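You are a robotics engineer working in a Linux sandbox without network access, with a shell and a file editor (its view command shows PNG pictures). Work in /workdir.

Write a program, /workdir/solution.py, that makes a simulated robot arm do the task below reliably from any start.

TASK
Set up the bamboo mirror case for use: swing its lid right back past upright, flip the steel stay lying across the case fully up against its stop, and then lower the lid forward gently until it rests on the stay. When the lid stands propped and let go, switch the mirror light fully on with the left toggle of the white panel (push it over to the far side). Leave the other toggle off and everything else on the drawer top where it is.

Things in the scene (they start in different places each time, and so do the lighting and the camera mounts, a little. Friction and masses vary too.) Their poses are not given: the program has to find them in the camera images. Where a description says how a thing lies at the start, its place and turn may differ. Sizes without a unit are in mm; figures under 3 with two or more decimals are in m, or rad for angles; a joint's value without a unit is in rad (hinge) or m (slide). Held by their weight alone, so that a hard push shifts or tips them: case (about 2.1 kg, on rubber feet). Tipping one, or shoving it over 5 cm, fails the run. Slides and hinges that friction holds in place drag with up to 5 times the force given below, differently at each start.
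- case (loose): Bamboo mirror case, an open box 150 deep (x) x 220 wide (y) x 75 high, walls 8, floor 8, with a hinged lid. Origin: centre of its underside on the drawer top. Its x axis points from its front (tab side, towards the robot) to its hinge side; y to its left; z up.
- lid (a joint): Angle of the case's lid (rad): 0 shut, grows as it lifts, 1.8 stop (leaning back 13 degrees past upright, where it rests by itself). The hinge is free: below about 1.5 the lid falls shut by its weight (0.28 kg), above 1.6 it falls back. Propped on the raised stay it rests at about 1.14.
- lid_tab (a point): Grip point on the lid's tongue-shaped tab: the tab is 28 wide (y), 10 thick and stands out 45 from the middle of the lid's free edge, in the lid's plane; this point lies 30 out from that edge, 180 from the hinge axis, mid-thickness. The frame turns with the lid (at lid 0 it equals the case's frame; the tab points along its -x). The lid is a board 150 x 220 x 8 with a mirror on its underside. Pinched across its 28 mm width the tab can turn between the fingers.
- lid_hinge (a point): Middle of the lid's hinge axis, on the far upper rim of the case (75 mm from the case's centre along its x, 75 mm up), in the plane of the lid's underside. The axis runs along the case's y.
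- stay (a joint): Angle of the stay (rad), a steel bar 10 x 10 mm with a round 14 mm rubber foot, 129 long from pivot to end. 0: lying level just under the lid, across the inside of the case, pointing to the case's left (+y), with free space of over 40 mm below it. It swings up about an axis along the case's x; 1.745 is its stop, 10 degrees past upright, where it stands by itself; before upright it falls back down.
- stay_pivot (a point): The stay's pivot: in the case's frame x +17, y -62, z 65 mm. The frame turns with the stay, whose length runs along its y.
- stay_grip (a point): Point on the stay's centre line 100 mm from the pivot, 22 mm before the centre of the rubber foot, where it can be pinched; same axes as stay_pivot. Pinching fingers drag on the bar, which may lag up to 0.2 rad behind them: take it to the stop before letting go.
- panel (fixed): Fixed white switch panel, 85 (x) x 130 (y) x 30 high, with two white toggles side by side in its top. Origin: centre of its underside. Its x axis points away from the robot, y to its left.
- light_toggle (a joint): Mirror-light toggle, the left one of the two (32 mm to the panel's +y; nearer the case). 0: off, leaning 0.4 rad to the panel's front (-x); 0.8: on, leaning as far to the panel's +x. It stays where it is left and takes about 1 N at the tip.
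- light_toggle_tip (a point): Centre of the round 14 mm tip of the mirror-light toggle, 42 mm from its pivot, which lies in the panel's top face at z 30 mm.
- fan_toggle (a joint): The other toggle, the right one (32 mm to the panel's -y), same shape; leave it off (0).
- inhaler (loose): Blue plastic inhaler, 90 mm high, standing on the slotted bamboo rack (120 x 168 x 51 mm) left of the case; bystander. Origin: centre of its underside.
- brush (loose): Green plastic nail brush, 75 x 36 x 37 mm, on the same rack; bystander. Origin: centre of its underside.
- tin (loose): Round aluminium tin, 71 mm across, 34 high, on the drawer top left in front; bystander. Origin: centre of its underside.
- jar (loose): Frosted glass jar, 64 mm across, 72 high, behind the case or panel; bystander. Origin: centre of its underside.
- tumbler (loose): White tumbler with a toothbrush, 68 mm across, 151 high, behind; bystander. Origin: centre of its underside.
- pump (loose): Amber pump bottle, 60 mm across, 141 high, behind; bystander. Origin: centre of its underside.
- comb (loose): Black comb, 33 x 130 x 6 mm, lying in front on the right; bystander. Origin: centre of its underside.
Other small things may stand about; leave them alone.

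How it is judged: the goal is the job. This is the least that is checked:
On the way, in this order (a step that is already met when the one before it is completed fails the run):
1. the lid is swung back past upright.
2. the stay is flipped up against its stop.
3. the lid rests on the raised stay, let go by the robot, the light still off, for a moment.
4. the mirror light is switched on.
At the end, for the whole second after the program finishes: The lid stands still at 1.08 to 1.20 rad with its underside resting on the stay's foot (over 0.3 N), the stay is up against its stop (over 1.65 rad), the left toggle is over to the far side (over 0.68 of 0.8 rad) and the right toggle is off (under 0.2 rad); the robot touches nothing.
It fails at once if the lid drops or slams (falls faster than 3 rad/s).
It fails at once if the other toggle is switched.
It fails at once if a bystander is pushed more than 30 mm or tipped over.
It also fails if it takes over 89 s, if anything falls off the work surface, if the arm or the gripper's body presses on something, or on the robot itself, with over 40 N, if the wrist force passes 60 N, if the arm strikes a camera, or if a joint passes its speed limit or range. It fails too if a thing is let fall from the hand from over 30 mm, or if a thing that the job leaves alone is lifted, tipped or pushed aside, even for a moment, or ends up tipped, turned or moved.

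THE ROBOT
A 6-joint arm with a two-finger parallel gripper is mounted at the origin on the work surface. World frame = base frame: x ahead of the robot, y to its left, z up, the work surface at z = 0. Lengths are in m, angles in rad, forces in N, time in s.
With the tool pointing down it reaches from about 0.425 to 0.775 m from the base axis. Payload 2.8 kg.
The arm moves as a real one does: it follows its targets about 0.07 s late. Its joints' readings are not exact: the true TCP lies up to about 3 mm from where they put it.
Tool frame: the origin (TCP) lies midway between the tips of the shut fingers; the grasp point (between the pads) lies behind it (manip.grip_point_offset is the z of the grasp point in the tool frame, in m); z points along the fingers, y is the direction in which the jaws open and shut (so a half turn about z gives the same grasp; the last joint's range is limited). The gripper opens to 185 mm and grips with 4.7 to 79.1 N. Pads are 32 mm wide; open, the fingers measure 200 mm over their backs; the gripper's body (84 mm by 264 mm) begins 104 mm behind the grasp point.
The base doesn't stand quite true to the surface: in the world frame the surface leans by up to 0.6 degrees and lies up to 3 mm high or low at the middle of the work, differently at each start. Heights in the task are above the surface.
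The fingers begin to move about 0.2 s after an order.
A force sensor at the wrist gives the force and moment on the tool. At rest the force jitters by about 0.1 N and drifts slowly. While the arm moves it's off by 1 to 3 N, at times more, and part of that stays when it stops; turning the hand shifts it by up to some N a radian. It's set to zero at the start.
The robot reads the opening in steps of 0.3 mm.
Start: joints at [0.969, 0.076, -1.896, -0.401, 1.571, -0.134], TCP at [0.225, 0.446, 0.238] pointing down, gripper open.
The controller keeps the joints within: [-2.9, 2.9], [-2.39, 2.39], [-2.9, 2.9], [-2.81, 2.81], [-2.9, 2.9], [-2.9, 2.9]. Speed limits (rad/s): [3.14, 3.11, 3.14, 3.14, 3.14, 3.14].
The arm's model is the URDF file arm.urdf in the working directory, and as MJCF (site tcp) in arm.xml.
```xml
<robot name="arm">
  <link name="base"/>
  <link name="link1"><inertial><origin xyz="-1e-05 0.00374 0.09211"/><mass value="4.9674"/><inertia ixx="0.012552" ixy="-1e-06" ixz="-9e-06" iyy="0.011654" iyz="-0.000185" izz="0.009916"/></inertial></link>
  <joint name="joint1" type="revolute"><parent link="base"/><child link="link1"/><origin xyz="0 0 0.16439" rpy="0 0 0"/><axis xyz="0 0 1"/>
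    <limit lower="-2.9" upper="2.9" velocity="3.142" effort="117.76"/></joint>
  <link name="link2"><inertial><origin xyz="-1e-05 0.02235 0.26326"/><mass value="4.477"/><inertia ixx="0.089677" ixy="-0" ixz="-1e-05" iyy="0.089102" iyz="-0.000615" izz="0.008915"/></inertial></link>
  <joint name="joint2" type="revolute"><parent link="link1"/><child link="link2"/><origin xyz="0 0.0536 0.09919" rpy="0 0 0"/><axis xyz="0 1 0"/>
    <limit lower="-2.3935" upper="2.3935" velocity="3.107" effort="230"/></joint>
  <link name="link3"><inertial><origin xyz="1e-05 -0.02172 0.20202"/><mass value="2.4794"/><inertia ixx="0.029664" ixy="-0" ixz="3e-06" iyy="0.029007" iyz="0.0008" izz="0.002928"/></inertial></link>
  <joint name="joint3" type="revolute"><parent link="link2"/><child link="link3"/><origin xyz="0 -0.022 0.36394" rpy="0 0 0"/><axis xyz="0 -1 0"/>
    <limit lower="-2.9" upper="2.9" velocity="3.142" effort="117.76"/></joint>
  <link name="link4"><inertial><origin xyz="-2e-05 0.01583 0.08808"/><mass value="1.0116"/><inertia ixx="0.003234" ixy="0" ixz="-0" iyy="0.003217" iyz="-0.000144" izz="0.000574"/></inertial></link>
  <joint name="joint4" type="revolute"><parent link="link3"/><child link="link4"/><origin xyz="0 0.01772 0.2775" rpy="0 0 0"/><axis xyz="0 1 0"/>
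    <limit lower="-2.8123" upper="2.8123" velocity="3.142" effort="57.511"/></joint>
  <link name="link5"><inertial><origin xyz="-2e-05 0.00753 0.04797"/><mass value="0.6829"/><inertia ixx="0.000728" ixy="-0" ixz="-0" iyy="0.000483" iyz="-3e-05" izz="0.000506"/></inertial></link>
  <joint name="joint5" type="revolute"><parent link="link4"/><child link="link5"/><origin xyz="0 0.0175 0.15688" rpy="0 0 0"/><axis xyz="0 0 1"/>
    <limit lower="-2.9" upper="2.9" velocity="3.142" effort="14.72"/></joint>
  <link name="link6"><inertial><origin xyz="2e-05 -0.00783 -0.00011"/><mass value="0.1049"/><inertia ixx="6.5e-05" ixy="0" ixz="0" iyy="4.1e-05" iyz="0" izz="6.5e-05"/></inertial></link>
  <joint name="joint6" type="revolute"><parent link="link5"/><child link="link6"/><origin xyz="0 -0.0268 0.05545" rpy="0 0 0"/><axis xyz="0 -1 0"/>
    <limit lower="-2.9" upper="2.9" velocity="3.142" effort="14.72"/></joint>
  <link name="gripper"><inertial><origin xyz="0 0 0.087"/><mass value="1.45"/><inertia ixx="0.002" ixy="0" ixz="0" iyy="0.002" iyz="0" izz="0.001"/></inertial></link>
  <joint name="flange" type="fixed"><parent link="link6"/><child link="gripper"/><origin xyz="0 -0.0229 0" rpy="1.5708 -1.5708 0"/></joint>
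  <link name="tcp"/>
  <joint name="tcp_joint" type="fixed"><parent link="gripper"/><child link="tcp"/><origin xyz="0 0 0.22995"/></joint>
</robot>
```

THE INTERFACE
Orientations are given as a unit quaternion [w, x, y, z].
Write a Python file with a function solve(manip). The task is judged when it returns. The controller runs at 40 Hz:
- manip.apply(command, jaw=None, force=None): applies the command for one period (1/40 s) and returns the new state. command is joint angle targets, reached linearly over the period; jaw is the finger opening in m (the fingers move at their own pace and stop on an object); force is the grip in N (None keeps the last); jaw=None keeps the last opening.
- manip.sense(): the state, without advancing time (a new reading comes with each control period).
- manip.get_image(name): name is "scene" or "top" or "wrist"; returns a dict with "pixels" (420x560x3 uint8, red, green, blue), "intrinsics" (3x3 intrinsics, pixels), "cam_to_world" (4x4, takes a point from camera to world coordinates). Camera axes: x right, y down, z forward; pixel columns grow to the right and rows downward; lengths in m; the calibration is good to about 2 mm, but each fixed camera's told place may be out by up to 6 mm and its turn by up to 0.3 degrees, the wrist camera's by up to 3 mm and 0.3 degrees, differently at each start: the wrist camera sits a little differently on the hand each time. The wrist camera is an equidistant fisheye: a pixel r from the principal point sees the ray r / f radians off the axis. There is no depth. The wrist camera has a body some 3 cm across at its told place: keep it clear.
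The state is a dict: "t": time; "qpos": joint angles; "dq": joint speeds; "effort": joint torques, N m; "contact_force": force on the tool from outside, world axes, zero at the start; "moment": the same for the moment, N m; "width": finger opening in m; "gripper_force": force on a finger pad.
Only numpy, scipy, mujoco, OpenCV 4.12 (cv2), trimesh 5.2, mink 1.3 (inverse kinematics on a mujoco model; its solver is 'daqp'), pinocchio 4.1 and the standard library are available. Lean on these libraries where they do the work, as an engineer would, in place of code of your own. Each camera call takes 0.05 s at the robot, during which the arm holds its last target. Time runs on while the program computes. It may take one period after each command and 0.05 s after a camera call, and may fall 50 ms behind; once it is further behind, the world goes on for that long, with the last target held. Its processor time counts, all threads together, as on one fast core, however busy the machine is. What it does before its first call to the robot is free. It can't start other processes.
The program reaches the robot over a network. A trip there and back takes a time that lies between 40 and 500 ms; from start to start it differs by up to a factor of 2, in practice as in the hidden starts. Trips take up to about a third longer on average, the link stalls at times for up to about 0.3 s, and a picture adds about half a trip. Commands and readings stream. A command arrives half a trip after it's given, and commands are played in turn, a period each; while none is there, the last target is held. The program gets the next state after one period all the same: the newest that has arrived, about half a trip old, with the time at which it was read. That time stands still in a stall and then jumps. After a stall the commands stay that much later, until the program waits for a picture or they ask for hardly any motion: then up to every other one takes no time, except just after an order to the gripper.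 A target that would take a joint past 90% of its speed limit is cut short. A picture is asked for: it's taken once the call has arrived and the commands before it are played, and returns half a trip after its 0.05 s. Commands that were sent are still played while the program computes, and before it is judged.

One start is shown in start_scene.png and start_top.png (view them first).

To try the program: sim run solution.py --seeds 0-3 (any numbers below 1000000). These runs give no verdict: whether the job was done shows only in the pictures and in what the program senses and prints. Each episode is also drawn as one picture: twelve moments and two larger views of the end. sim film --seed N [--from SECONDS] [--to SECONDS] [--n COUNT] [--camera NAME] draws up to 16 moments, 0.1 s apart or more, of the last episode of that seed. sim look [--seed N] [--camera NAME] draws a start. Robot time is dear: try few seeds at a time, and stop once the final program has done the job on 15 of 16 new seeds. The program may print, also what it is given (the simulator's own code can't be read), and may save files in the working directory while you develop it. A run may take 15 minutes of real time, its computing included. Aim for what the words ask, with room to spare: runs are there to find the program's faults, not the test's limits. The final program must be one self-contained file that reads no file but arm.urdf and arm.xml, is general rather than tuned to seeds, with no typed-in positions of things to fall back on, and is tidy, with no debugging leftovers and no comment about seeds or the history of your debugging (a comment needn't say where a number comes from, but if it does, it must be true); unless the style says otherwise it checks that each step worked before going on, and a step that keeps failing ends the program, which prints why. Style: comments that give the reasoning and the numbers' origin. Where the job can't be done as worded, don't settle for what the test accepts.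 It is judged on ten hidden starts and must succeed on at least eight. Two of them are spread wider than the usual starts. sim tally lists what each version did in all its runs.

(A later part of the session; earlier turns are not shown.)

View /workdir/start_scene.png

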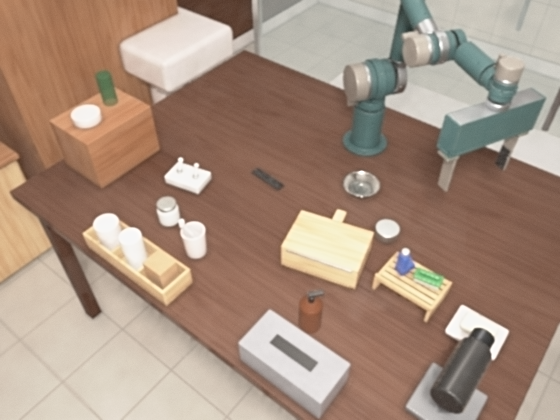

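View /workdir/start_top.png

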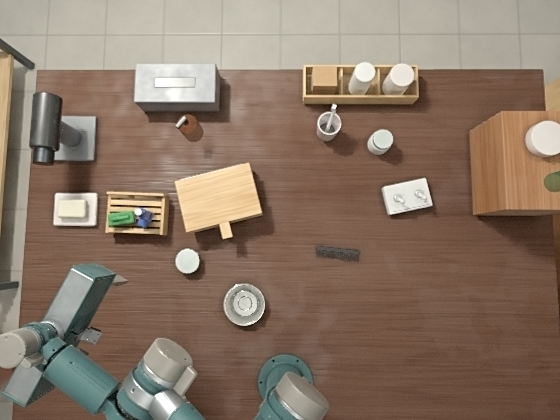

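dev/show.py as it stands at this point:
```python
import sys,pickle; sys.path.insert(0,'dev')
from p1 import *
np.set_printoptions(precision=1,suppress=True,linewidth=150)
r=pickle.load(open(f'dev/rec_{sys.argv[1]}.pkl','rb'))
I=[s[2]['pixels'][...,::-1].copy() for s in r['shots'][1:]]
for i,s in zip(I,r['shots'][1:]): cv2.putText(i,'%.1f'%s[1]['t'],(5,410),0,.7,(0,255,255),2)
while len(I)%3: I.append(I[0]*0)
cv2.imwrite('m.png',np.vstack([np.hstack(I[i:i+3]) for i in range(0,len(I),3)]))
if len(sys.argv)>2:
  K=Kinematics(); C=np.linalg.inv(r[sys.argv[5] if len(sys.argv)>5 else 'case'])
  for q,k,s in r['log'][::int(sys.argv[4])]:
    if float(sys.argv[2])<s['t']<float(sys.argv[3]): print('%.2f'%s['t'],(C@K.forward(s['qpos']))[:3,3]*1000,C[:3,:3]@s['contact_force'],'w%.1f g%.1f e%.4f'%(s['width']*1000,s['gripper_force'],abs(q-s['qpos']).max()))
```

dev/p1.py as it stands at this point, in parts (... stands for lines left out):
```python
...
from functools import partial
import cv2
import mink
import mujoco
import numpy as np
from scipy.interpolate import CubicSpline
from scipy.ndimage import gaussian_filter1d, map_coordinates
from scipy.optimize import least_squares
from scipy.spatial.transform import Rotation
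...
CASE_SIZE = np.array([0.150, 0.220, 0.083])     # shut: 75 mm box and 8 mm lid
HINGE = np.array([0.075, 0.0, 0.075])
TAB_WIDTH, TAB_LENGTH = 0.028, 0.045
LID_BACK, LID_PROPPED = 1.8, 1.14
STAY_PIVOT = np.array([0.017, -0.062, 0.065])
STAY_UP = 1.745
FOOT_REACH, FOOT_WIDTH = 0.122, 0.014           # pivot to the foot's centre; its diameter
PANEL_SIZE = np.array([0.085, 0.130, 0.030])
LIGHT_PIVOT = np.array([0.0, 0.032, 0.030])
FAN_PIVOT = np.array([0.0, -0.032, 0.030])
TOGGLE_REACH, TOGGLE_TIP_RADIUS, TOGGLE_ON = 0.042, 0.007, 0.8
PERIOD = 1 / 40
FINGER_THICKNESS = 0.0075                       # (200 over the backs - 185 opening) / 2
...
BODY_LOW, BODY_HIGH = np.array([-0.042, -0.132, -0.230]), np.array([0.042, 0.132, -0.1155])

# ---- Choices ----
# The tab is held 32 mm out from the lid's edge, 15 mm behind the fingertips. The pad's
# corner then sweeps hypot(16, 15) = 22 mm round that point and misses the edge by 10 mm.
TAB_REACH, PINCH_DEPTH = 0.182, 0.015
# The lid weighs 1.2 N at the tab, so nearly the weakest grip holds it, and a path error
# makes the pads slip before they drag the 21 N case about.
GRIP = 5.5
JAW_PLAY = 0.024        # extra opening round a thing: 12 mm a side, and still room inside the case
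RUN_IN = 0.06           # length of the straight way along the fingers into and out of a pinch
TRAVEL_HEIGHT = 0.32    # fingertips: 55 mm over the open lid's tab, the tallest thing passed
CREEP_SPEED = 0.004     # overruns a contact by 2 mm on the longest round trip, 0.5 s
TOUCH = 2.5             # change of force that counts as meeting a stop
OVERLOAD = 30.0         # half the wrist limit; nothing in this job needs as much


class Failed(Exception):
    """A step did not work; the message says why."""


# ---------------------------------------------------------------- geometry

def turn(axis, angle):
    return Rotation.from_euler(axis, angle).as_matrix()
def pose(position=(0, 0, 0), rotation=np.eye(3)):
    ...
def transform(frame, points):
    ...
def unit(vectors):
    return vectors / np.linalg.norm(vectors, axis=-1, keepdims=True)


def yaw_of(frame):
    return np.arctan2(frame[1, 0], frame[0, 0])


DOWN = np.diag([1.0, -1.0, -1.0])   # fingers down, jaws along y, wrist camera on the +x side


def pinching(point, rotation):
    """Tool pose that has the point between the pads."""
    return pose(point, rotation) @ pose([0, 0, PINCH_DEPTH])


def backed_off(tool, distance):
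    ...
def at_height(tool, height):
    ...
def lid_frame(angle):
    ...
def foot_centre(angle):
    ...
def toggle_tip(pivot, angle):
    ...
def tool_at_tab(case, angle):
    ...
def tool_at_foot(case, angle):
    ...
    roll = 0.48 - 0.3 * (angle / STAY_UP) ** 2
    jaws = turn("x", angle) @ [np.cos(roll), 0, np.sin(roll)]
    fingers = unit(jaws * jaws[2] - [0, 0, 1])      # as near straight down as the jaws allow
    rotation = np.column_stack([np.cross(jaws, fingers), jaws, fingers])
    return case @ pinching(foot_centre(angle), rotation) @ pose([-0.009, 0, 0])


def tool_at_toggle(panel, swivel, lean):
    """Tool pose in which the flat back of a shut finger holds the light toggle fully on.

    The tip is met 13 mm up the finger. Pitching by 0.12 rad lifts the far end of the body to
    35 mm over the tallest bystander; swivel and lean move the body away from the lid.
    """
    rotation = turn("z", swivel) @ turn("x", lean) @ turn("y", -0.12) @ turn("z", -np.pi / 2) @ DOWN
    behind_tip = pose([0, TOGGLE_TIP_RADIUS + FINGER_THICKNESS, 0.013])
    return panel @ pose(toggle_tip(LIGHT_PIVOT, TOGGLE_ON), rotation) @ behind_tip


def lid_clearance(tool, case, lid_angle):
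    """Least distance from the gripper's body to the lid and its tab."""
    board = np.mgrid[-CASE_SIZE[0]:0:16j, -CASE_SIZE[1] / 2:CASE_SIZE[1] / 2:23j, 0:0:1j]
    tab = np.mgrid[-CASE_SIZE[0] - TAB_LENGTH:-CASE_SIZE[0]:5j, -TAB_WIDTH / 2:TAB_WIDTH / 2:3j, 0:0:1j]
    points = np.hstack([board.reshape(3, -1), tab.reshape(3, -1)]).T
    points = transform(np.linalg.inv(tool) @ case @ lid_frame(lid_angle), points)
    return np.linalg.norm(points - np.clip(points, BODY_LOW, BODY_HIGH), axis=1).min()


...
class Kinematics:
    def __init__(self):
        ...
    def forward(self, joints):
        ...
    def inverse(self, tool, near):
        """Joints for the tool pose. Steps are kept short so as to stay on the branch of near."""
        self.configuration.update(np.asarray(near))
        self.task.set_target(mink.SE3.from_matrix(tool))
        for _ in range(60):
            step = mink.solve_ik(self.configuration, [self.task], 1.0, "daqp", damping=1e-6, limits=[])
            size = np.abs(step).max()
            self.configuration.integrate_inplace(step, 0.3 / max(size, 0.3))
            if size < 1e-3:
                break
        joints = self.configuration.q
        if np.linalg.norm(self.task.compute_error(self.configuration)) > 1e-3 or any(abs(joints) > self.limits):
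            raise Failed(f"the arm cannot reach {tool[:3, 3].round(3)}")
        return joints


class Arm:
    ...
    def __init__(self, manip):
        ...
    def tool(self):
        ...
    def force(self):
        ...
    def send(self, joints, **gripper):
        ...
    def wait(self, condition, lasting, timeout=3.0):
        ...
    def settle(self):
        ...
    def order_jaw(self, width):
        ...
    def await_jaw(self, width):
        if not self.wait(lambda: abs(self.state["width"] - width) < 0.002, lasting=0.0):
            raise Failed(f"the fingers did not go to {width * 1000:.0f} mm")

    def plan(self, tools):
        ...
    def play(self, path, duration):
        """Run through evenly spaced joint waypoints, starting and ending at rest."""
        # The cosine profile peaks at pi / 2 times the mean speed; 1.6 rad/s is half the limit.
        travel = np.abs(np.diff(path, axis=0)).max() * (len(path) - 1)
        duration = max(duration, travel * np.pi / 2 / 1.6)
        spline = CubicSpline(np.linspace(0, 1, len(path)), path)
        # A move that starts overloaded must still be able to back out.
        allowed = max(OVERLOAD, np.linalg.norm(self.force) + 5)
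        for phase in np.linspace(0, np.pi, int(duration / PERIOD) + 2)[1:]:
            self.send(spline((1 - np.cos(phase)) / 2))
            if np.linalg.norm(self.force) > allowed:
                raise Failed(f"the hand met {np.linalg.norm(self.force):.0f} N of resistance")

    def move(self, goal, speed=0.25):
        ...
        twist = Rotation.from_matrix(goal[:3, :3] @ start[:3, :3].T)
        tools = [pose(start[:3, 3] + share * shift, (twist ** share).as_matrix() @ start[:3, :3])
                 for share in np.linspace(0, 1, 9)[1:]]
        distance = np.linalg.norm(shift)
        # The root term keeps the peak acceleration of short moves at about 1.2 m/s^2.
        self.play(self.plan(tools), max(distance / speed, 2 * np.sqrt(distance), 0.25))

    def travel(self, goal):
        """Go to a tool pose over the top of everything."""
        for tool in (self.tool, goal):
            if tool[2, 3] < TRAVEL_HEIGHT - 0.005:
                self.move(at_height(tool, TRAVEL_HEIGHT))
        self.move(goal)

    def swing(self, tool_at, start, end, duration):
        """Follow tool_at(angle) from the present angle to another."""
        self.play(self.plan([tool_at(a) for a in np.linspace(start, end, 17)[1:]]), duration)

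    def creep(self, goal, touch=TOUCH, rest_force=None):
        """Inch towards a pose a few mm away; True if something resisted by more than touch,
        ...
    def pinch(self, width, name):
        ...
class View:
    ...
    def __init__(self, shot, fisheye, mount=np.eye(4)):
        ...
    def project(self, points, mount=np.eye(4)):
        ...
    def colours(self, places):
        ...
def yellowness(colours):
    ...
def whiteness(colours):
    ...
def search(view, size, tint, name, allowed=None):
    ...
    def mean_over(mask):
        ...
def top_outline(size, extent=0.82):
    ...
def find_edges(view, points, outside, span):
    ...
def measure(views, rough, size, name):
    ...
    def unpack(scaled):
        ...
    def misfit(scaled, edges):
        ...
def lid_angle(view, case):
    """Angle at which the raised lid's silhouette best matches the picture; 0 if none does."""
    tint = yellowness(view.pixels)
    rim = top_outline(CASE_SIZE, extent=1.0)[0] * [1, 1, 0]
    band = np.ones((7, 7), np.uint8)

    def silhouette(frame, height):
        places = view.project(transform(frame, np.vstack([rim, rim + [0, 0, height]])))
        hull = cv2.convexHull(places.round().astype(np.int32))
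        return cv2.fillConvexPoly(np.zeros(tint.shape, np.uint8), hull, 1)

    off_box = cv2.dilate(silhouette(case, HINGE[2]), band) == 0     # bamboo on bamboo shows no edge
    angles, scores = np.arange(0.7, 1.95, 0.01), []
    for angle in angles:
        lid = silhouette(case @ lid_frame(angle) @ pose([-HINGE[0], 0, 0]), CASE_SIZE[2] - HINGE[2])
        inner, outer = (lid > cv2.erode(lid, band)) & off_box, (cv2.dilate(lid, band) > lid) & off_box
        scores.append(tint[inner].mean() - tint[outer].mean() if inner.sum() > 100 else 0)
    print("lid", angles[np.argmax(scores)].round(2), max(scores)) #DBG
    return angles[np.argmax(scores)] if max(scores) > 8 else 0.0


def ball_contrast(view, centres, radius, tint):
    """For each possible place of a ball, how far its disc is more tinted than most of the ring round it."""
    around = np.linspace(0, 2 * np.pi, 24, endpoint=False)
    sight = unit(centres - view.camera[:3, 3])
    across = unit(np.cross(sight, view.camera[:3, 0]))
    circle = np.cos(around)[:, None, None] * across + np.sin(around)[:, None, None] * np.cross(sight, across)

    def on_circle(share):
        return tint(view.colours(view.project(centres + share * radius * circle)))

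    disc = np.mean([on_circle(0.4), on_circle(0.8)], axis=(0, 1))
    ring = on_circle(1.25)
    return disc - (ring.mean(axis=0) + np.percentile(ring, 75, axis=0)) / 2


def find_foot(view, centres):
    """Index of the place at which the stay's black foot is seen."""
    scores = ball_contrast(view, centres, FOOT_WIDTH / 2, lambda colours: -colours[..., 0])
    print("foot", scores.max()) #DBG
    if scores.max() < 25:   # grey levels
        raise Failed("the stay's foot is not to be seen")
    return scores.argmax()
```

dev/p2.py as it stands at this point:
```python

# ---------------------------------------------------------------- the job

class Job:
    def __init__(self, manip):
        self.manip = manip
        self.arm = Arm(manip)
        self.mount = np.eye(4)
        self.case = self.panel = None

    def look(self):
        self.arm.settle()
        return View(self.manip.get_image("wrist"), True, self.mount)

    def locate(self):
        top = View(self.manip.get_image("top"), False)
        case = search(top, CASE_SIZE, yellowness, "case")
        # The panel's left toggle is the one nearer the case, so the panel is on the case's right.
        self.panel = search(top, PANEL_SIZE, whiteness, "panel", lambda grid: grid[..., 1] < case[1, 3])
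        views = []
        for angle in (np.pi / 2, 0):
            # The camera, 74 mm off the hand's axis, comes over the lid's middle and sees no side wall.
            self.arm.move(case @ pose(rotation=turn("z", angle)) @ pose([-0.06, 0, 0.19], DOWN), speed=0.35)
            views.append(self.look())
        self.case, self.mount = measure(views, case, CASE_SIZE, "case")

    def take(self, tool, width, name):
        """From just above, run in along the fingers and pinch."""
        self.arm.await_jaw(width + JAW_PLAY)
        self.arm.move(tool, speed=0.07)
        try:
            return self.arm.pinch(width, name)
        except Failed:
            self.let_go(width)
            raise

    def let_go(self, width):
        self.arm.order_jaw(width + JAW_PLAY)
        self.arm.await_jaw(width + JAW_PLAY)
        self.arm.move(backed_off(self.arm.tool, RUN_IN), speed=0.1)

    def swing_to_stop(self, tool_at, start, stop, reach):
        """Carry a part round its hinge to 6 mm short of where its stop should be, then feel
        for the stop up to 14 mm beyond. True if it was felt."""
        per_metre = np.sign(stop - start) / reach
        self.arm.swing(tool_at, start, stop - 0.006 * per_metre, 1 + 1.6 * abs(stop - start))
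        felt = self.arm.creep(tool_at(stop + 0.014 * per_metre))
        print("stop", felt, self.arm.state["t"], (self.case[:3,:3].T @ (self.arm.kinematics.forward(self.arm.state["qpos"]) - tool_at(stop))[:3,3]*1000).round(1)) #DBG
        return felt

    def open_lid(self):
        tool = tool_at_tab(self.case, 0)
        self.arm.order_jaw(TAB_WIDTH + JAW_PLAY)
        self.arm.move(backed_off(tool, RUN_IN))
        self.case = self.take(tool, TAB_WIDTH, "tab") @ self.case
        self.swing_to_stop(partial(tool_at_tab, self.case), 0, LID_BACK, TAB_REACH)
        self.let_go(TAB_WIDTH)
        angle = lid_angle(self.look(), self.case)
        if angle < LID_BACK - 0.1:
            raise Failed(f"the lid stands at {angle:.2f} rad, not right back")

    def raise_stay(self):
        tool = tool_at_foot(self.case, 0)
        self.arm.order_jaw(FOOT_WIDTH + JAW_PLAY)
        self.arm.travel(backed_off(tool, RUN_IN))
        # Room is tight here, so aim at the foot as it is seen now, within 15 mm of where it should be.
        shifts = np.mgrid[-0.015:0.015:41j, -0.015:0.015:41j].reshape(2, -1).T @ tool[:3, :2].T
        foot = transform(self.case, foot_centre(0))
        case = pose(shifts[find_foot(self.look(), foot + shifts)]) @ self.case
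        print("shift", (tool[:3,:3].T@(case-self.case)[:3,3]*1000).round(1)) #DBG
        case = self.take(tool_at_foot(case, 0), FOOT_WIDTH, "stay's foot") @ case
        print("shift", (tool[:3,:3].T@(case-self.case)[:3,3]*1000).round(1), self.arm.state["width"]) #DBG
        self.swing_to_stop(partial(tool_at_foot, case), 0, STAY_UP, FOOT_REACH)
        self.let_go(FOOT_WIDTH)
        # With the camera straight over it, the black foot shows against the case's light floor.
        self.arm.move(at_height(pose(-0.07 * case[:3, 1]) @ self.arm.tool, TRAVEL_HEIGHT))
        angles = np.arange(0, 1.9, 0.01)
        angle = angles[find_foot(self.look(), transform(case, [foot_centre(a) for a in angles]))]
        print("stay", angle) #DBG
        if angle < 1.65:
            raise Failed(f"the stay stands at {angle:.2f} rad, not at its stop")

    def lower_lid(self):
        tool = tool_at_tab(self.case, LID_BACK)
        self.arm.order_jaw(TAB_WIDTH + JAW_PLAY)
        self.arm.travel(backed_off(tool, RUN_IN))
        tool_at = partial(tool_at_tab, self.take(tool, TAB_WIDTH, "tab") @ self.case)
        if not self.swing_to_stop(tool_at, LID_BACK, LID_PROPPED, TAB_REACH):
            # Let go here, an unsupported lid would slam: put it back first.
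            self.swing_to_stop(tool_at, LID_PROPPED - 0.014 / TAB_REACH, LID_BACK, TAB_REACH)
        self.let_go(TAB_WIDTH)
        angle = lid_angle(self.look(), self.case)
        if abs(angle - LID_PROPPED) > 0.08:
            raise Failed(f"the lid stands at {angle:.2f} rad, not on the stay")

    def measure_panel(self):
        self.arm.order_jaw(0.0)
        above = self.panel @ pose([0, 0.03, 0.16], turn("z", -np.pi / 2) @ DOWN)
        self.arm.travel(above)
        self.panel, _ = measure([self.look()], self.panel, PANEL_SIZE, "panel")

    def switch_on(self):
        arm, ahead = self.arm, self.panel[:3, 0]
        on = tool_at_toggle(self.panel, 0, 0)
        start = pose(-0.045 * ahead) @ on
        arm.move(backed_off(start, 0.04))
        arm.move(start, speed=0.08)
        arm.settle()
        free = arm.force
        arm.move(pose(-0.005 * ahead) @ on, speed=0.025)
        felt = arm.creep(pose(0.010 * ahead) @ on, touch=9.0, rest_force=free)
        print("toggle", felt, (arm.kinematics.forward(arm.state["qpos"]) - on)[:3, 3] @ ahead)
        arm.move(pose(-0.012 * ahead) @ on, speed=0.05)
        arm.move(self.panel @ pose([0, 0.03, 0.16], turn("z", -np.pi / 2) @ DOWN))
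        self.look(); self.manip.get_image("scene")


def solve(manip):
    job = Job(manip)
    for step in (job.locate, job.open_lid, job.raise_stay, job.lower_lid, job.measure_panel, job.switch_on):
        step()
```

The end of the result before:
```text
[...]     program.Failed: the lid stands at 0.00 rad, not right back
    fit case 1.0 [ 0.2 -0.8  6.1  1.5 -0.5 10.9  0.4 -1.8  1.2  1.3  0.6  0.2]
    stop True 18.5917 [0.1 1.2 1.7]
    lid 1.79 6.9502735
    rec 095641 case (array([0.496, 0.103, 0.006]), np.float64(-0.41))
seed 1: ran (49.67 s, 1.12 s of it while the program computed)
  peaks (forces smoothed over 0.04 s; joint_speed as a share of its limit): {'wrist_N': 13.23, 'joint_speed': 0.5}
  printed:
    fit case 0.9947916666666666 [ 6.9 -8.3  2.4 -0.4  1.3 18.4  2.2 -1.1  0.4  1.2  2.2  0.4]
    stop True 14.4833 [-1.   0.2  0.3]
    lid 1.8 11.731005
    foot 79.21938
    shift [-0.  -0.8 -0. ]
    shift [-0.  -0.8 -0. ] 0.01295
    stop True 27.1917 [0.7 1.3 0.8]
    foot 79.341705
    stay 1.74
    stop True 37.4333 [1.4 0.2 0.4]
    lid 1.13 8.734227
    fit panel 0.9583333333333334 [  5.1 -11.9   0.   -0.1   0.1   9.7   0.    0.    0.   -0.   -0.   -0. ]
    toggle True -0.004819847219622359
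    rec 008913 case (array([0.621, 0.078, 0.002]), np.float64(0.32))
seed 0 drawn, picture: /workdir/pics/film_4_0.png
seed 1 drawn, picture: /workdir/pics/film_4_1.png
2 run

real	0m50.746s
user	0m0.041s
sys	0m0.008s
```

```bash
cd /workdir; python3 dev/show.py 095641; cp m.png m0.png; python3 dev/show.py 008913 20 38 12;  python3 dev/show.py 008913 43.5 49 4 panel
```

View /workdir/m.png

View /workdir/pics/film_4_1.png

```text
20.07 [ 0.8 49.7 94.4] [-1.3  0.8  1.5] w38.1 g0.0 e0.0463
20.37 [14.7 49.5 65. ] [0.2 0.5 0.8] w38.1 g0.0 e0.0325
20.67 [22.9 50.5 50.6] [0.3 0.6 0.4] w38.1 g0.0 e0.0013
20.97 [23.1 51.1 50.8] [0.2 0.5 0.8] w38.1 g0.0 e0.0010
21.26 [23.1 51.1 50.8] [2.9 0.7 0.6] w13.2 g6.1 e0.0010
21.57 [23.2 51.1 50.9] [1.9 1.  0.7] w12.9 g5.5 e0.0016
21.87 [23.9 50.9 54. ] [-8.8  2.7 -0.4] w13.2 g5.5 e0.0128
22.16 [24.8 50.  62.8] [-6.   2.5 -1.1] w13.2 g5.5 e0.0249
22.47 [24.1 47.2 77.1] [ 2.8 -1.  -0.9] w13.2 g5.5 e0.0444
22.77 [20.4 42.6 93.3] [ 8.6 -1.2 -0.5] w13.2 g5.5 e0.0767
23.05 [ 18.7  34.6 111.3] [ 6.4 -4.1 -4.3] w12.9 g5.5 e0.1165
23.36 [ 17.   21.6 131. ] [ 5.4 -3.5 -3.2] w12.9 g5.5 e0.1238
23.67 [ 15.8   2.4 148.7] [ 4.5 -0.7 -1.7] w12.9 g5.5 e0.1110
23.97 [ 14.9 -18.4 160.8] [ 5.4  1.2 -0.5] w12.9 g5.5 e0.0914
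24.26 [ 13.6 -39.2 169.6] [ 6.  -1.6 -7.2] w12.9 g5.5 e0.0681
24.57 [ 13.9 -57.5 172.9] [ 5.1 -0.  -7.3] w12.9 g5.5 e0.0388
24.87 [ 14.6 -73.9 173.1] [-0.8  0.6  0.9] w12.9 g5.5 e0.0187
25.17 [ 14.7 -84.1 172. ] [-0.1  0.   4.9] w12.9 g5.5 e0.0075
25.47 [ 14.7 -86.4 171.6] [-0.2  0.1  5.6] w12.9 g5.5 e0.0009
25.77 [ 14.7 -86.4 171.6] [-0.1  0.3  5.5] w12.9 g5.5 e0.0022
26.05 [ 14.7 -87.7 171.4] [ 0.3 -0.3  5.7] w12.9 g5.5 e0.0025
26.37 [ 14.8 -89.  171.1] [-0.1 -0.1  5.3] w12.9 g5.5 e0.0022
26.67 [ 14.8 -90.1 170.9] [-0.3  0.6  5.9] w12.9 g5.5 e0.0022
26.97 [ 14.9 -90.4 170.7] [-2.1  2.5  7.4] w12.9 g5.5 e0.0030
27.27 [ 15.  -90.6 170.6] [-2.8  4.4  8.2] w12.9 g5.5 e0.0026
27.57 [ 14.8 -90.7 170.4] [ 0.5  0.3 -1.1] w16.1 g0.0 e0.0026
27.87 [ 14.9 -90.6 170.4] [ 0.8  0.7 -0. ] w37.8 g0.0 e0.0108
28.17 [ 11.8 -89.3 177. ] [ 1.   1.6 -1.5] w38.1 g0.0 e0.0897
28.47 [ 15.2 -90.8 221.2] [ 1.8 -0.1  1.3] w38.1 g0.0 e0.0300
28.77 [ 14.5 -98.3 241.2] [1.5 2.1 0.3] w38.1 g0.0 e0.1782
29.07 [  16.2 -144.3  302.5] [ 1.4 -0.5 -0.3] w38.1 g0.0 e0.1135
29.35 [  16.6 -159.7  320.3] [0.4 0.5 0. ] w38.1 g0.0 e0.0026
29.81 [  16.3 -159.8  318. ] [0.7 0.6 0.1] w38.1 g0.0 e0.0285
30.11 [  21.4 -149.8  312.3] [ 0.6  0.  -0. ] w51.8 g0.0 e0.1135
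30.41 [  40.4 -117.7  312.8] [ 2.1  0.1 -0.9] w52.1 g0.0 e0.1827
30.71 [ 65.1 -74.4 312.7] [-2.1 -0.1  0.7] w52.1 g0.0 e0.1961
31.01 [ 88.4 -32.8 312.4] [-1.2 -0.7 -1.3] w52.1 g0.0 e0.1467
31.31 [102.8  -7.2 312.9] [-0.9  0.9 -0.4] w52.1 g0.0 e0.0481
31.61 [107.   -2.  312.6] [-1.4 -0.1  1. ] w52.1 g0.0 e0.0442
31.91 [106.3  -0.6 293. ] [-1.4  0.2  0.1] w52.1 g0.0 e0.0139
32.20 [112.9  -0.1 276.6] [-2.  -0.1 -0. ] w52.1 g0.0 e0.0356
32.49 [121.3   0.1 246.4] [-1.7  0.5 -0.6] w52.1 g0.0 e0.0212
32.81 [124.7   0.  236.2] [-1.4  0.2  0. ] w52.1 g0.0 e0.0010
33.11 [124.7   0.  236.2] [-1.5  0.1  0.2] w52.1 g0.0 e0.0010
33.40 [124.9   0.8 236.3] [-0.2  1.3  1.6] w28.0 g5.5 e0.0010
33.71 [124.8   0.8 236.3] [-0.4  1.3  1.6] w28.0 g5.5 e0.0048
34.01 [118.7   0.9 238. ] [-1.4 -3.1 -4.2] w28.0 g5.5 e0.0169
34.30 [102.2   0.8 241.3] [-1.6 -0.7 -3.8] w28.0 g5.5 e0.0285
34.60 [ 78.4   0.6 243.2] [-0.7  0.8 -2.4] w28.0 g5.5 e0.0342
34.91 [ 51.9   0.4 241.3] [-0.6  1.4  0.2] w28.0 g5.5 e0.0306
35.21 [ 29.    0.3 236.1] [-2.9  2.6  4.5] w28.0 g5.5 e0.0226
35.50 [ 14.5   0.3 230.8] [-2.6  2.   4.6] w28.0 g5.5 e0.0099
35.81 [ 10.8   0.2 229.3] [-2.4  3.5  3.3] w28.0 g5.5 e0.0011
36.10 [ 10.8   0.2 229.3] [-2.4  3.8  2.6] w28.0 g5.5 e0.0017
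36.41 [  9.8   0.2 228.9] [-2.4  4.2  3. ] w28.0 g5.5 e0.0014
36.71 [  8.7   0.2 228.4] [-2.1  4.4  2.6] w28.0 g5.5 e0.0014
37.01 [  7.6   0.2 228. ] [-1.4  4.7  2.3] w28.0 g5.5 e0.0015
37.31 [  6.8   0.2 227.7] [2.7 4.6 0.6] w28.0 g5.5 e0.0005
37.60 [  6.9   0.1 227.8] [ 2.9  4.5 -1. ] w28.0 g5.5 e0.0016
37.91 [  6.3  -1.7 227.7] [-1.1  0.3  0.1] w50.5 g0.0 e0.0036
43.58 [-42.8  29.6  78.1] [-3.1  2.1  1.4] w0.5 g0.0 e0.0805
43.67 [-42.6  30.2  65.5] [-2.5  1.1  0.3] w0.5 g0.0 e0.0526
43.78 [-42.6  31.2  55. ] [-2.1  2.4 -0.7] w0.5 g0.0 e0.0096
43.88 [-42.4  31.3  53.2] [-1.8  1.7  1. ] w0.5 g0.0 e0.0019
43.98 [-41.9  31.5  53.4] [-2.1  2.1  0.3] w0.5 g0.0 e0.0019
44.08 [-41.7  31.6  53.6] [-2.2  1.8  0.3] w0.5 g0.0 e0.0016
44.17 [-41.5  31.7  53.9] [-2.2  1.9  0.4] w0.5 g0.0 e0.0008
44.27 [-41.3  31.7  54.1] [-2.4  2.   0.2] w0.5 g0.0 e0.0017
44.38 [-41.1  32.   54.1] [-2.5  2.2  0.1] w0.5 g0.0 e0.0056
44.48 [-40.5  32.8  54.1] [-2.3  1.8  0. ] w0.5 g0.0 e0.0113
44.58 [-38.7  33.2  54.4] [-2.4  1.7 -0.5] w0.5 g0.0 e0.0150
44.68 [-35.3  32.4  55.5] [-2.6  1.9 -0.7] w0.5 g0.0 e0.0144
44.78 [-31.8  32.1  55.4] [-1.8  1.8 -0.3] w0.5 g0.0 e0.0141
44.88 [-28.3  32.2  54.9] [-2.   1.4  0.1] w0.5 g0.0 e0.0143
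44.98 [-25.2  32.   54.4] [-10.7   2.7   5.9] w0.5 g3.6 e0.0148
45.08 [-21.5  31.7  54.4] [-9.5  2.9  5.8] w0.5 g3.0 e0.0147
45.18 [-17.5  31.7  54.5] [-7.8  2.6  5.2] w0.5 g2.6 e0.0139
45.28 [-13.7  31.7  54.5] [-6.7  2.8  4.5] w0.5 g2.3 e0.0127
45.38 [-10.3  31.7  54.5] [-7.1  2.   4.4] w0.5 g2.4 e0.0110
45.48 [-7.5 31.7 54.3] [-9.2  2.7  7.3] w0.5 g4.0 e0.0091
45.58 [-5.  31.7 54.3] [-8.6  1.8  5.3] w0.5 g3.8 e0.0067
45.68 [-3.3 31.8 54.1] [-8.5  1.6  3.8] w0.5 g3.6 e0.0042
45.78 [-2.3 31.8 54. ] [-8.2  1.4  3.2] w0.5 g3.4 e0.0016
45.87 [-2.  31.8 53.9] [-8.4  1.3  3.1] w0.5 g3.4 e0.0009
45.98 [-1.9 31.8 53.9] [-8.5  1.4  3.1] w0.5 g3.4 e0.0009
46.08 [-1.9 31.8 53.9] [-8.5  1.4  3.1] w0.5 g3.4 e0.0012
46.18 [-1.9 31.8 53.9] [-8.8  1.4  3.1] w0.5 g3.4 e0.0023
46.28 [-1.6 31.8 53.9] [-8.6  1.2  2.5] w0.5 g3.4 e0.0022
46.38 [-1.4 31.8 53.7] [-11.4   2.4   5. ] w0.5 g5.0 e0.0023
46.48 [-1.3 31.7 53.6] [-13.4   3.3   7.2] w0.5 g6.4 e0.0019
46.58 [-1.3 31.7 53.6] [-13.5   3.4   7.3] w0.5 g6.5 e0.0018
46.67 [-1.3 31.7 53.6] [-13.2   3.6   7.4] w0.5 g6.4 e0.0044
46.78 [-1.3 31.7 53.6] [-13.2   3.6   7.3] w0.5 g6.4 e0.0163
46.88 [-2.6 31.9 53.3] [-2.1  1.8  1. ] w0.5 g0.2 e0.0185
46.98 [-6.4 33.2 52.2] [-3.   2.3  0.3] w0.5 g0.0 e0.0258
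47.08 [-8.1 34.1 53.9] [-1.7  2.7 -0.4] w0.5 g0.0 e0.1045
47.18 [-10.8  35.5  60.5] [-3.1  2.1 -2.1] w0.5 g0.0 e0.1612
47.27 [-9.7 34.2 75.7] [-2.3  2.9 -0.2] w0.5 g0.0 e0.2000
47.37 [-7.4 32.9 95.5] [-1.6  1.6  1.3] w0.5 g0.0 e0.2080
47.48 [ -4.4  31.5 122. ] [-0.8  1.   0.6] w0.5 g0.0 e0.1512
47.58 [ -2.   30.5 141.6] [-1.8  0.8  0.3] w0.5 g0.0 e0.0987
47.68 [ -0.2  29.8 155.1] [-2.   1.9  1.3] w0.5 g0.0 e0.0364
47.78 [  0.5  29.4 160.3] [-1.7  2.5  1.7] w0.5 g0.0 e0.0065
47.88 [ -0.4  29.9 159.7] [-2.1  2.1  0.1] w0.5 g0.0 e0.0019
47.98 [ -0.6  30.1 159.5] [-1.8  2.1  0.4] w0.5 g0.0 e0.0019
```

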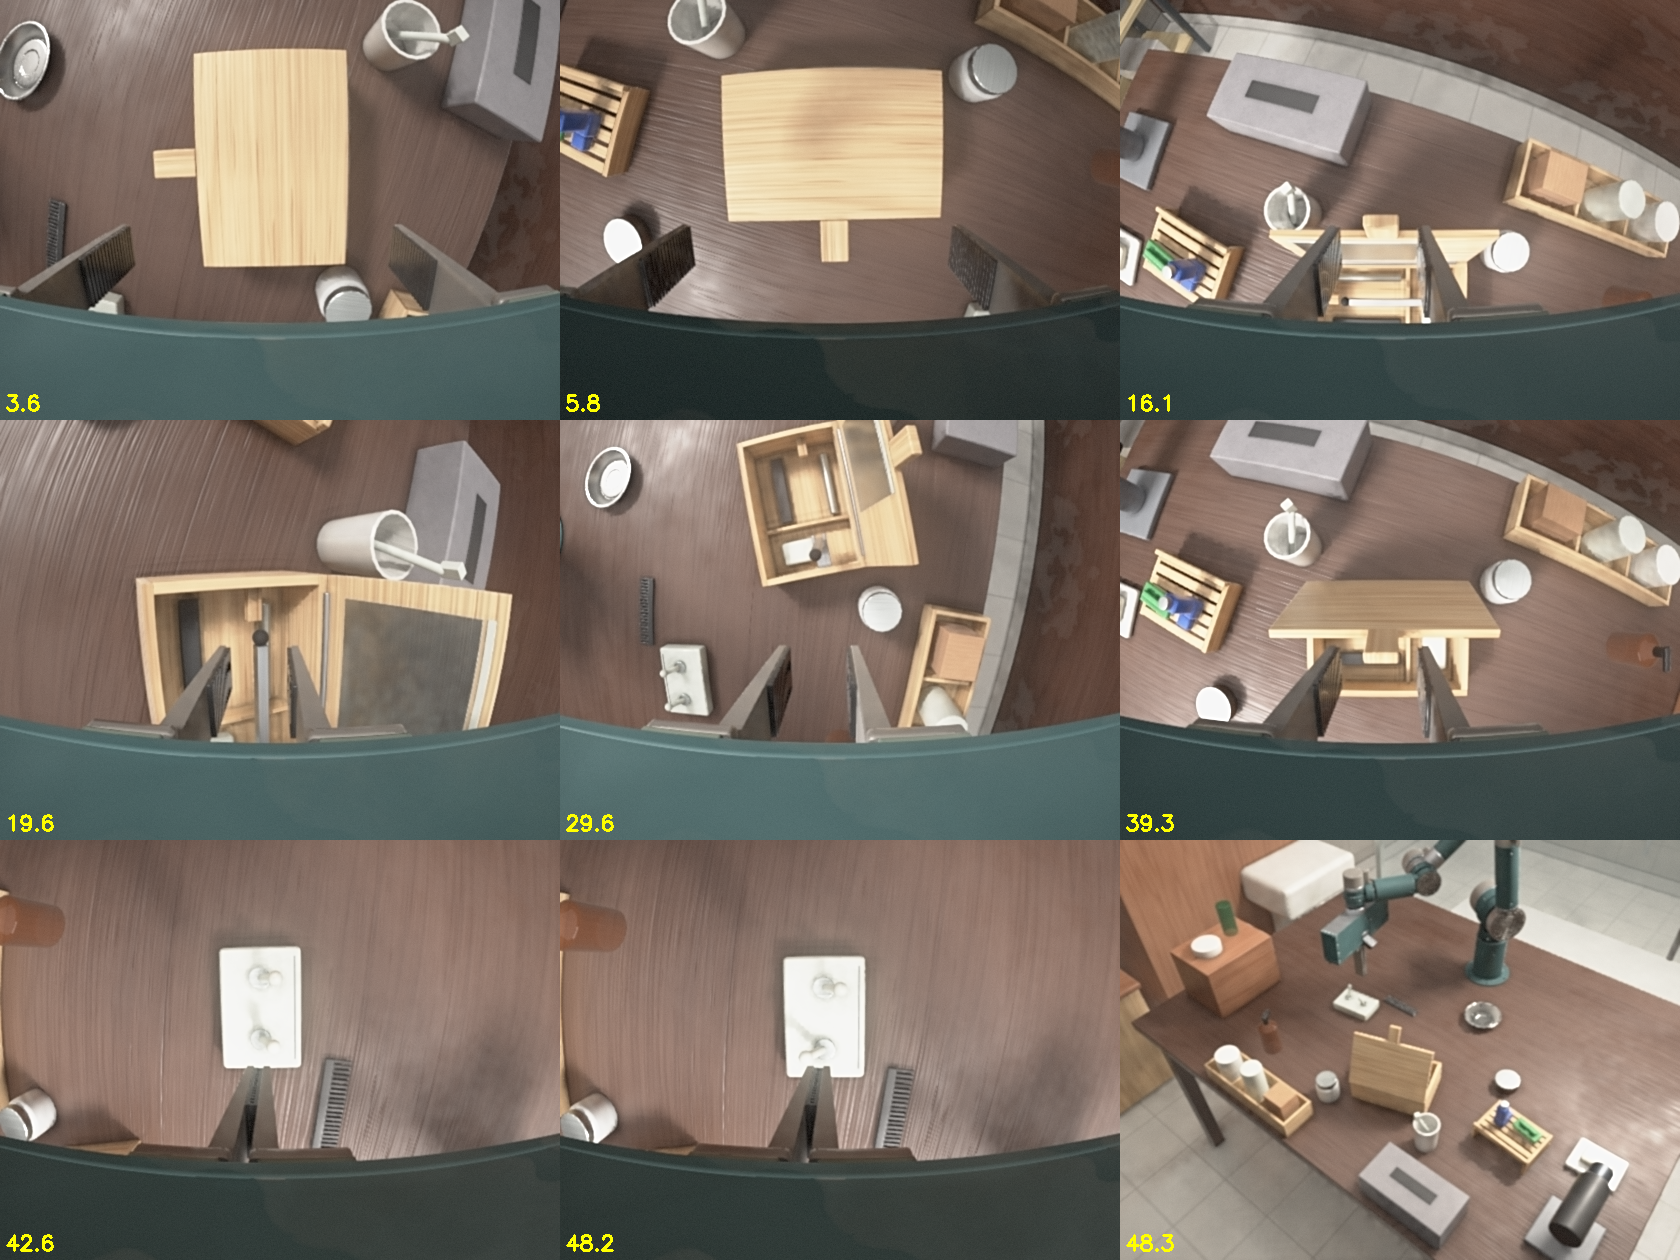

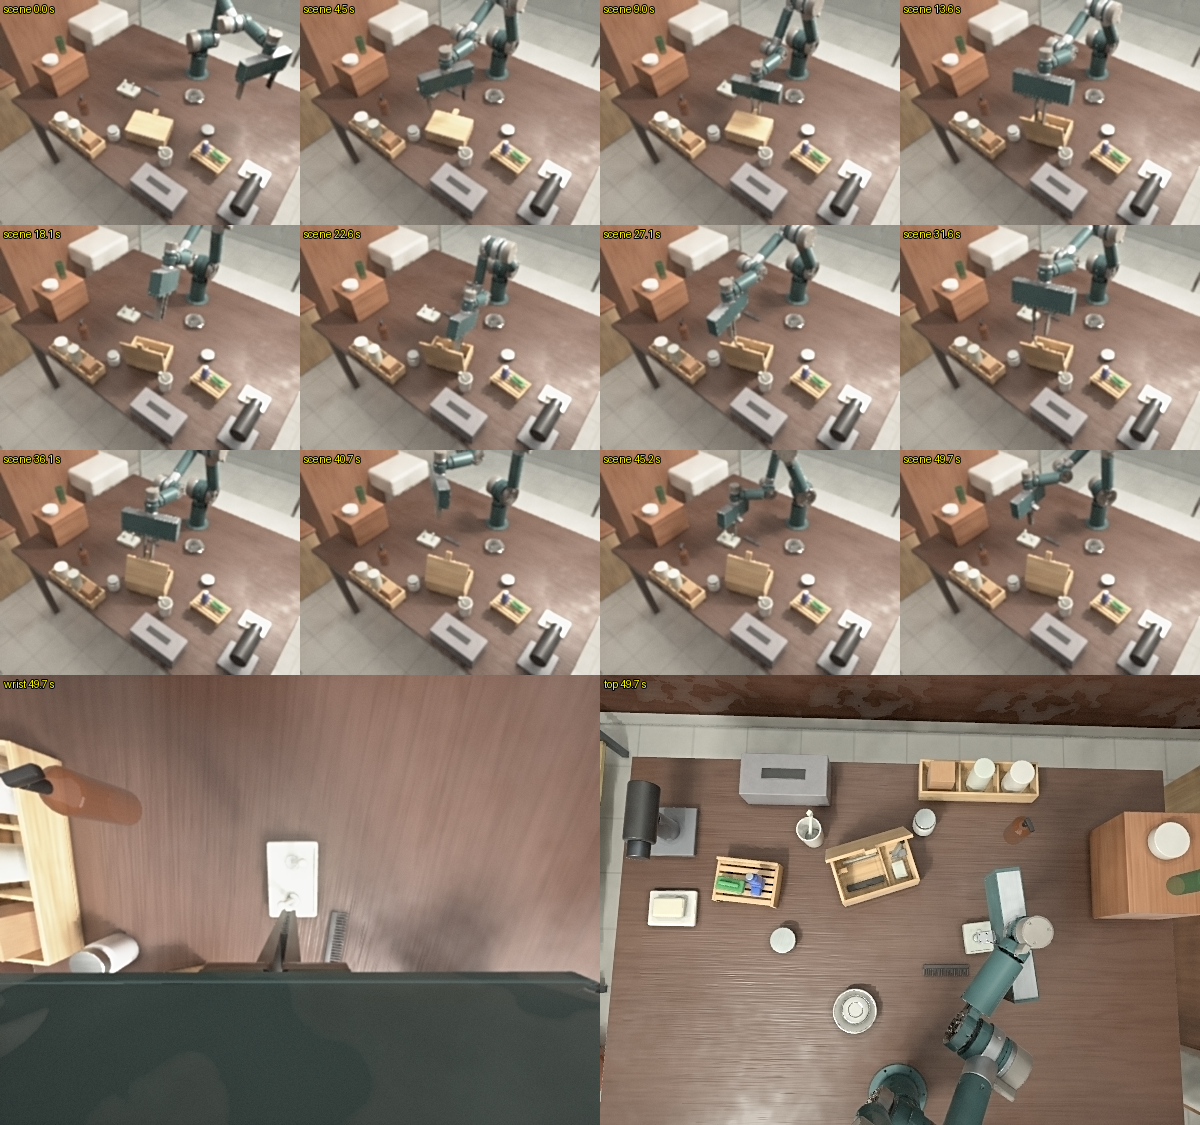

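```bash
cd /workdir; python3 - <<'E'
import re
s=open('dev/p1.py').read()
def rep(a,b):
    global s
    assert s.count(a)==1,a
    s=s.replace(a,b)
def between(a,b,new):
    global s
    i=s.index(a); j=s.index(b,i); s=s[:i]+new+s[j:]
rep('''class Failed(Exception):
    """A step did not work; the message says why."""''','''class Halt(Exception):
    """The job cannot go on; the message says why."""


class Failed(Halt):
    """A step did not work, but the hand is empty and may try again."""''')
rep('raise Failed(f"the arm cannot','raise Halt(f"the arm cannot')
rep('raise Failed(f"the hand met','raise Halt(f"the hand met')
rep('raise Failed(f"the fingers did not','raise Halt(f"the fingers did not')
between("        # A move that starts overloaded","        for phase","")
rep("> allowed:","> OVERLOAD:")
rep("GRIP = 5.5","GRIP = 5.0")
rep("OVERLOAD = 30.0 ","""# The toggle may drag with 5 N at its tip and so with about 8 N on its stem: its stop is twice that.
TOGGLE_TOUCH = 16.0
ATTEMPTS = 3
OVERLOAD = 30.0 """)
between("    def travel(","    def swing(",'''    def travel(self, goal, height=TRAVEL_HEIGHT):
        """Come down on a tool pose from above."""
        self.move(at_height(goal, height))
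        self.move(goal)

''')
between("def tool_at_toggle","def lid_clearance",'''def tool_at_toggle(panel, swivel, lean):
    """Tool pose in which the flat back of a shut finger holds the light toggle fully on.

    The fingertip is 10 mm below the centre of the toggle's tip, which allows for the error
    in height. Pitching by 0.08 rad lifts the far end of the gripper's body to over 30 mm above
    the 151 mm tumbler; swivel and lean move the body away from the lid.
    """
    rotation = turn("z", swivel) @ turn("x", lean) @ turn("y", -0.08) @ JAWS_ALONG_X
    behind_tip = pose([0, TOGGLE_TIP_RADIUS + FINGER_THICKNESS, 0.010])
    return panel @ pose(toggle_tip(LIGHT_PIVOT, TOGGLE_ON), rotation) @ behind_tip


''')
rep("on the +x side\n","on the +x side\nJAWS_ALONG_X = turn(\"z\", -np.pi / 2) @ DOWN     # wrist camera on the right\n")
rep("    tint = yellowness(view.pixels)\n","    tint = view.pixels[..., 1] + yellowness(view.pixels)     # well-lit bamboo comes out almost white\n")
rep("if max(scores) > 8 else 0.0","if max(scores) > 20 else 0.0     # grey levels")
between("def ball_contrast","def find_foot",'''def ball_rings(view, centres, radius, shares):
    """Colours on circles round each possible place of a ball, as [share of radius, bearing, place]."""
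    around = np.linspace(0, 2 * np.pi, 24, endpoint=False)[:, None, None]
    sight = unit(centres - view.camera[:3, 3])
    across = unit(np.cross(sight, view.camera[:3, 0]))
    circle = np.cos(around) * across + np.sin(around) * np.cross(sight, across)
    return np.array([view.colours(view.project(centres + share * radius * circle)) for share in shares])


''')
rep('''    scores = ball_contrast(view, centres, FOOT_WIDTH / 2, lambda colours: -colours[..., 0])
''','''    red = ball_rings(view, centres, FOOT_WIDTH / 2, (0.4, 0.8, 1.25))[..., 0]
    # The lower quartile marks down dark strips, which are not light all the way round.
    scores = (red[2].mean(axis=0) + np.percentile(red[2], 25, axis=0)) / 2 - red[:2].mean(axis=(0, 1))
''')
s+='''
def toggle_angle(view, panel, pivot):
    """A toggle's angle. Its tip is white on white, so look for a faint but complete round outline."""
    angles, sideways = np.mgrid[-0.1:TOGGLE_ON + 0.11:0.02, -0.002:0.002:5j].reshape(2, -1)
    centres = transform(panel, [toggle_tip(pivot + [0, y, 0], a) for a, y in zip(angles, sideways)])
    inside, outside = ball_rings(view, centres, TOGGLE_TIP_RADIUS, (0.85, 1.15))
    scores = np.sqrt(np.linalg.norm(outside - inside, axis=-1)).mean(axis=0)
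    print("toggle", angles[scores.argmax()].round(2), scores.reshape(-1,5).max(1)[::3].round(1), scores.max().round(1)) #DBG
    return angles[scores.argmax()]

'''
open('dev/p1.py','w').write(s)

s=open('dev/p2.py').read()
rep("self.arm.tool, TRAVEL_HEIGHT))","self.arm.tool, 0.25))")
rep("1 + 1.6 * abs(stop - start))","1.5 + 2.2 * abs(stop - start))")
rep("        self.arm.swing(tool_at","        # At most 0.55 rad/s: the arm then strays little from the arc.\n        self.arm.swing(tool_at")
s=s[:s.index("    def measure_panel")]+'''    def over_panel(self):
        """Camera inside the panel's outline, both toggles clear of the fingers, body above the lid."""
        return self.panel @ pose([0, 0.045, 0.16], JAWS_ALONG_X)

    def measure_panel(self):
        self.arm.order_jaw(0.0)
        self.arm.travel(self.over_panel(), height=0.27)     # the propped lid's edge is 215 mm high
        self.panel, _ = measure([self.look()], self.panel, PANEL_SIZE, "panel")

    def choose_push(self, stroke):
        """The plainest hand attitude that keeps 25 mm from the lid, or else the roomiest."""
        def room(tool):
            return min(0.025, *(lid_clearance(pose(-share * stroke) @ tool, self.case, LID_PROPPED)
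                                for share in (0, 0.5, 1)))

        return max((tool_at_toggle(self.panel, swivel, lean)
                    for swivel in (0, 0.25, -0.25, 0.5, -0.5) for lean in (0, 0.2)), key=room)

    def switch_on(self):
        arm, ahead = self.arm, self.panel[:3, 0]
        stroke = 0.045 * ahead      # the tip travels 33 mm; the finger comes down 12 mm before it
        on = self.choose_push(stroke)
        arm.move(backed_off(pose(-stroke) @ on, RUN_IN))
        arm.move(pose(-stroke) @ on, speed=0.07)
        arm.settle()
        free = arm.force
        # The fingertip bears on the leaning stem at the end, so the stop comes a few mm early.
        arm.move(pose(-0.008 * ahead) @ on, speed=0.025)
        felt = arm.creep(pose(0.010 * ahead) @ on, TOGGLE_TOUCH, free)
        print("push", felt, ((arm.kinematics.forward(arm.state["qpos"]) - on)[:3, 3] @ ahead).round(4), (self.panel[:3,:3].T@on[:3,0]).round(2)) #DBG
        arm.move(pose(-0.012 * ahead) @ on, speed=0.03)
        arm.move(backed_off(arm.tool, RUN_IN), speed=0.1)
        arm.move(self.over_panel())
        view = self.look()
        light, fan = (toggle_angle(view, self.panel, pivot) for pivot in (LIGHT_PIVOT, FAN_PIVOT))
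        if not felt or light < TOGGLE_ON - 0.11:
            raise Failed(f"the light toggle is seen at {light:.2f} rad and its stop was {'' if felt else 'not '}felt")
        if fan > 0.2:
            raise Halt(f"the other toggle is seen at {fan:.2f} rad, not off")


def attempt(step):
    for count in range(1, ATTEMPTS + 1):
        try:
            return step()
        except Failed as failure:
            print(f"{step.__name__}, attempt {count}: {failure}")
    raise Halt(f"{step.__name__} failed {ATTEMPTS} times")


def solve(manip):
    job = Job(manip)
    try:
        for step in (job.locate, job.open_lid, job.raise_stay, job.lower_lid, job.measure_panel, job.switch_on):
            attempt(step)
    except Halt as reason:
        print(f"Stopped: {reason}")
    else:
        print("Done: the lid rests on the stay and the light is on.")
'''
open('dev/p2.py','w').write(s)
E
python3 - <<'E'
import sys,pickle,time; sys.path.insert(0,'dev')
from p1 import *
np.set_printoptions(linewidth=160)
for t in ('095641','008913'):
    r=pickle.load(open(f'dev/rec_{t}.pkl','rb')); V=[View(s[2],True,r['mount']) for s in r['shots']]
    for i in (1,2,3,6):
        if i<len(V): lid_angle(V[i],r['case'])
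for i in (7,8):
    for p in (LIGHT_PIVOT,FAN_PIVOT): toggle_angle(V[i],r['panel'],p)
E
rm dev/rec_*; cat dev/p1.py dev/p2.py dev/wrap.py > dev/run.py
```

```text
lid 1.58 1.514328
lid 1.6 3.5622177
lid 1.79 89.99695
lid 1.27 6.17334
lid 1.68 11.069977
lid 1.8 65.23306
lid 1.13 39.889244
toggle 0.34 [1.7 2.5 3.4 3.3 3.2 2.6 2.8 3.4 3.4 3.  2.3 2.2 1.5 1.3 1.3 1.3 1. ] 3.7
toggle 0.0 [2.8 4.  4.3 3.9 3.5 3.4 4.5 3.7 3.4 3.8 3.7 3.7 2.5 1.5 1.9 1.4 1.5] 4.7
toggle 0.5 [1.  1.2 0.9 1.2 1.5 2.6 3.1 3.6 4.  4.4 5.1 4.9 4.8 4.6 4.8 4.4 4.4] 5.1
toggle 0.26 [3.2 4.1 4.2 3.6 3.1 3.2 4.9 4.  3.5 3.7 3.4 3.4 2.8 1.6 1.6 1.4 1.4] 4.9
```

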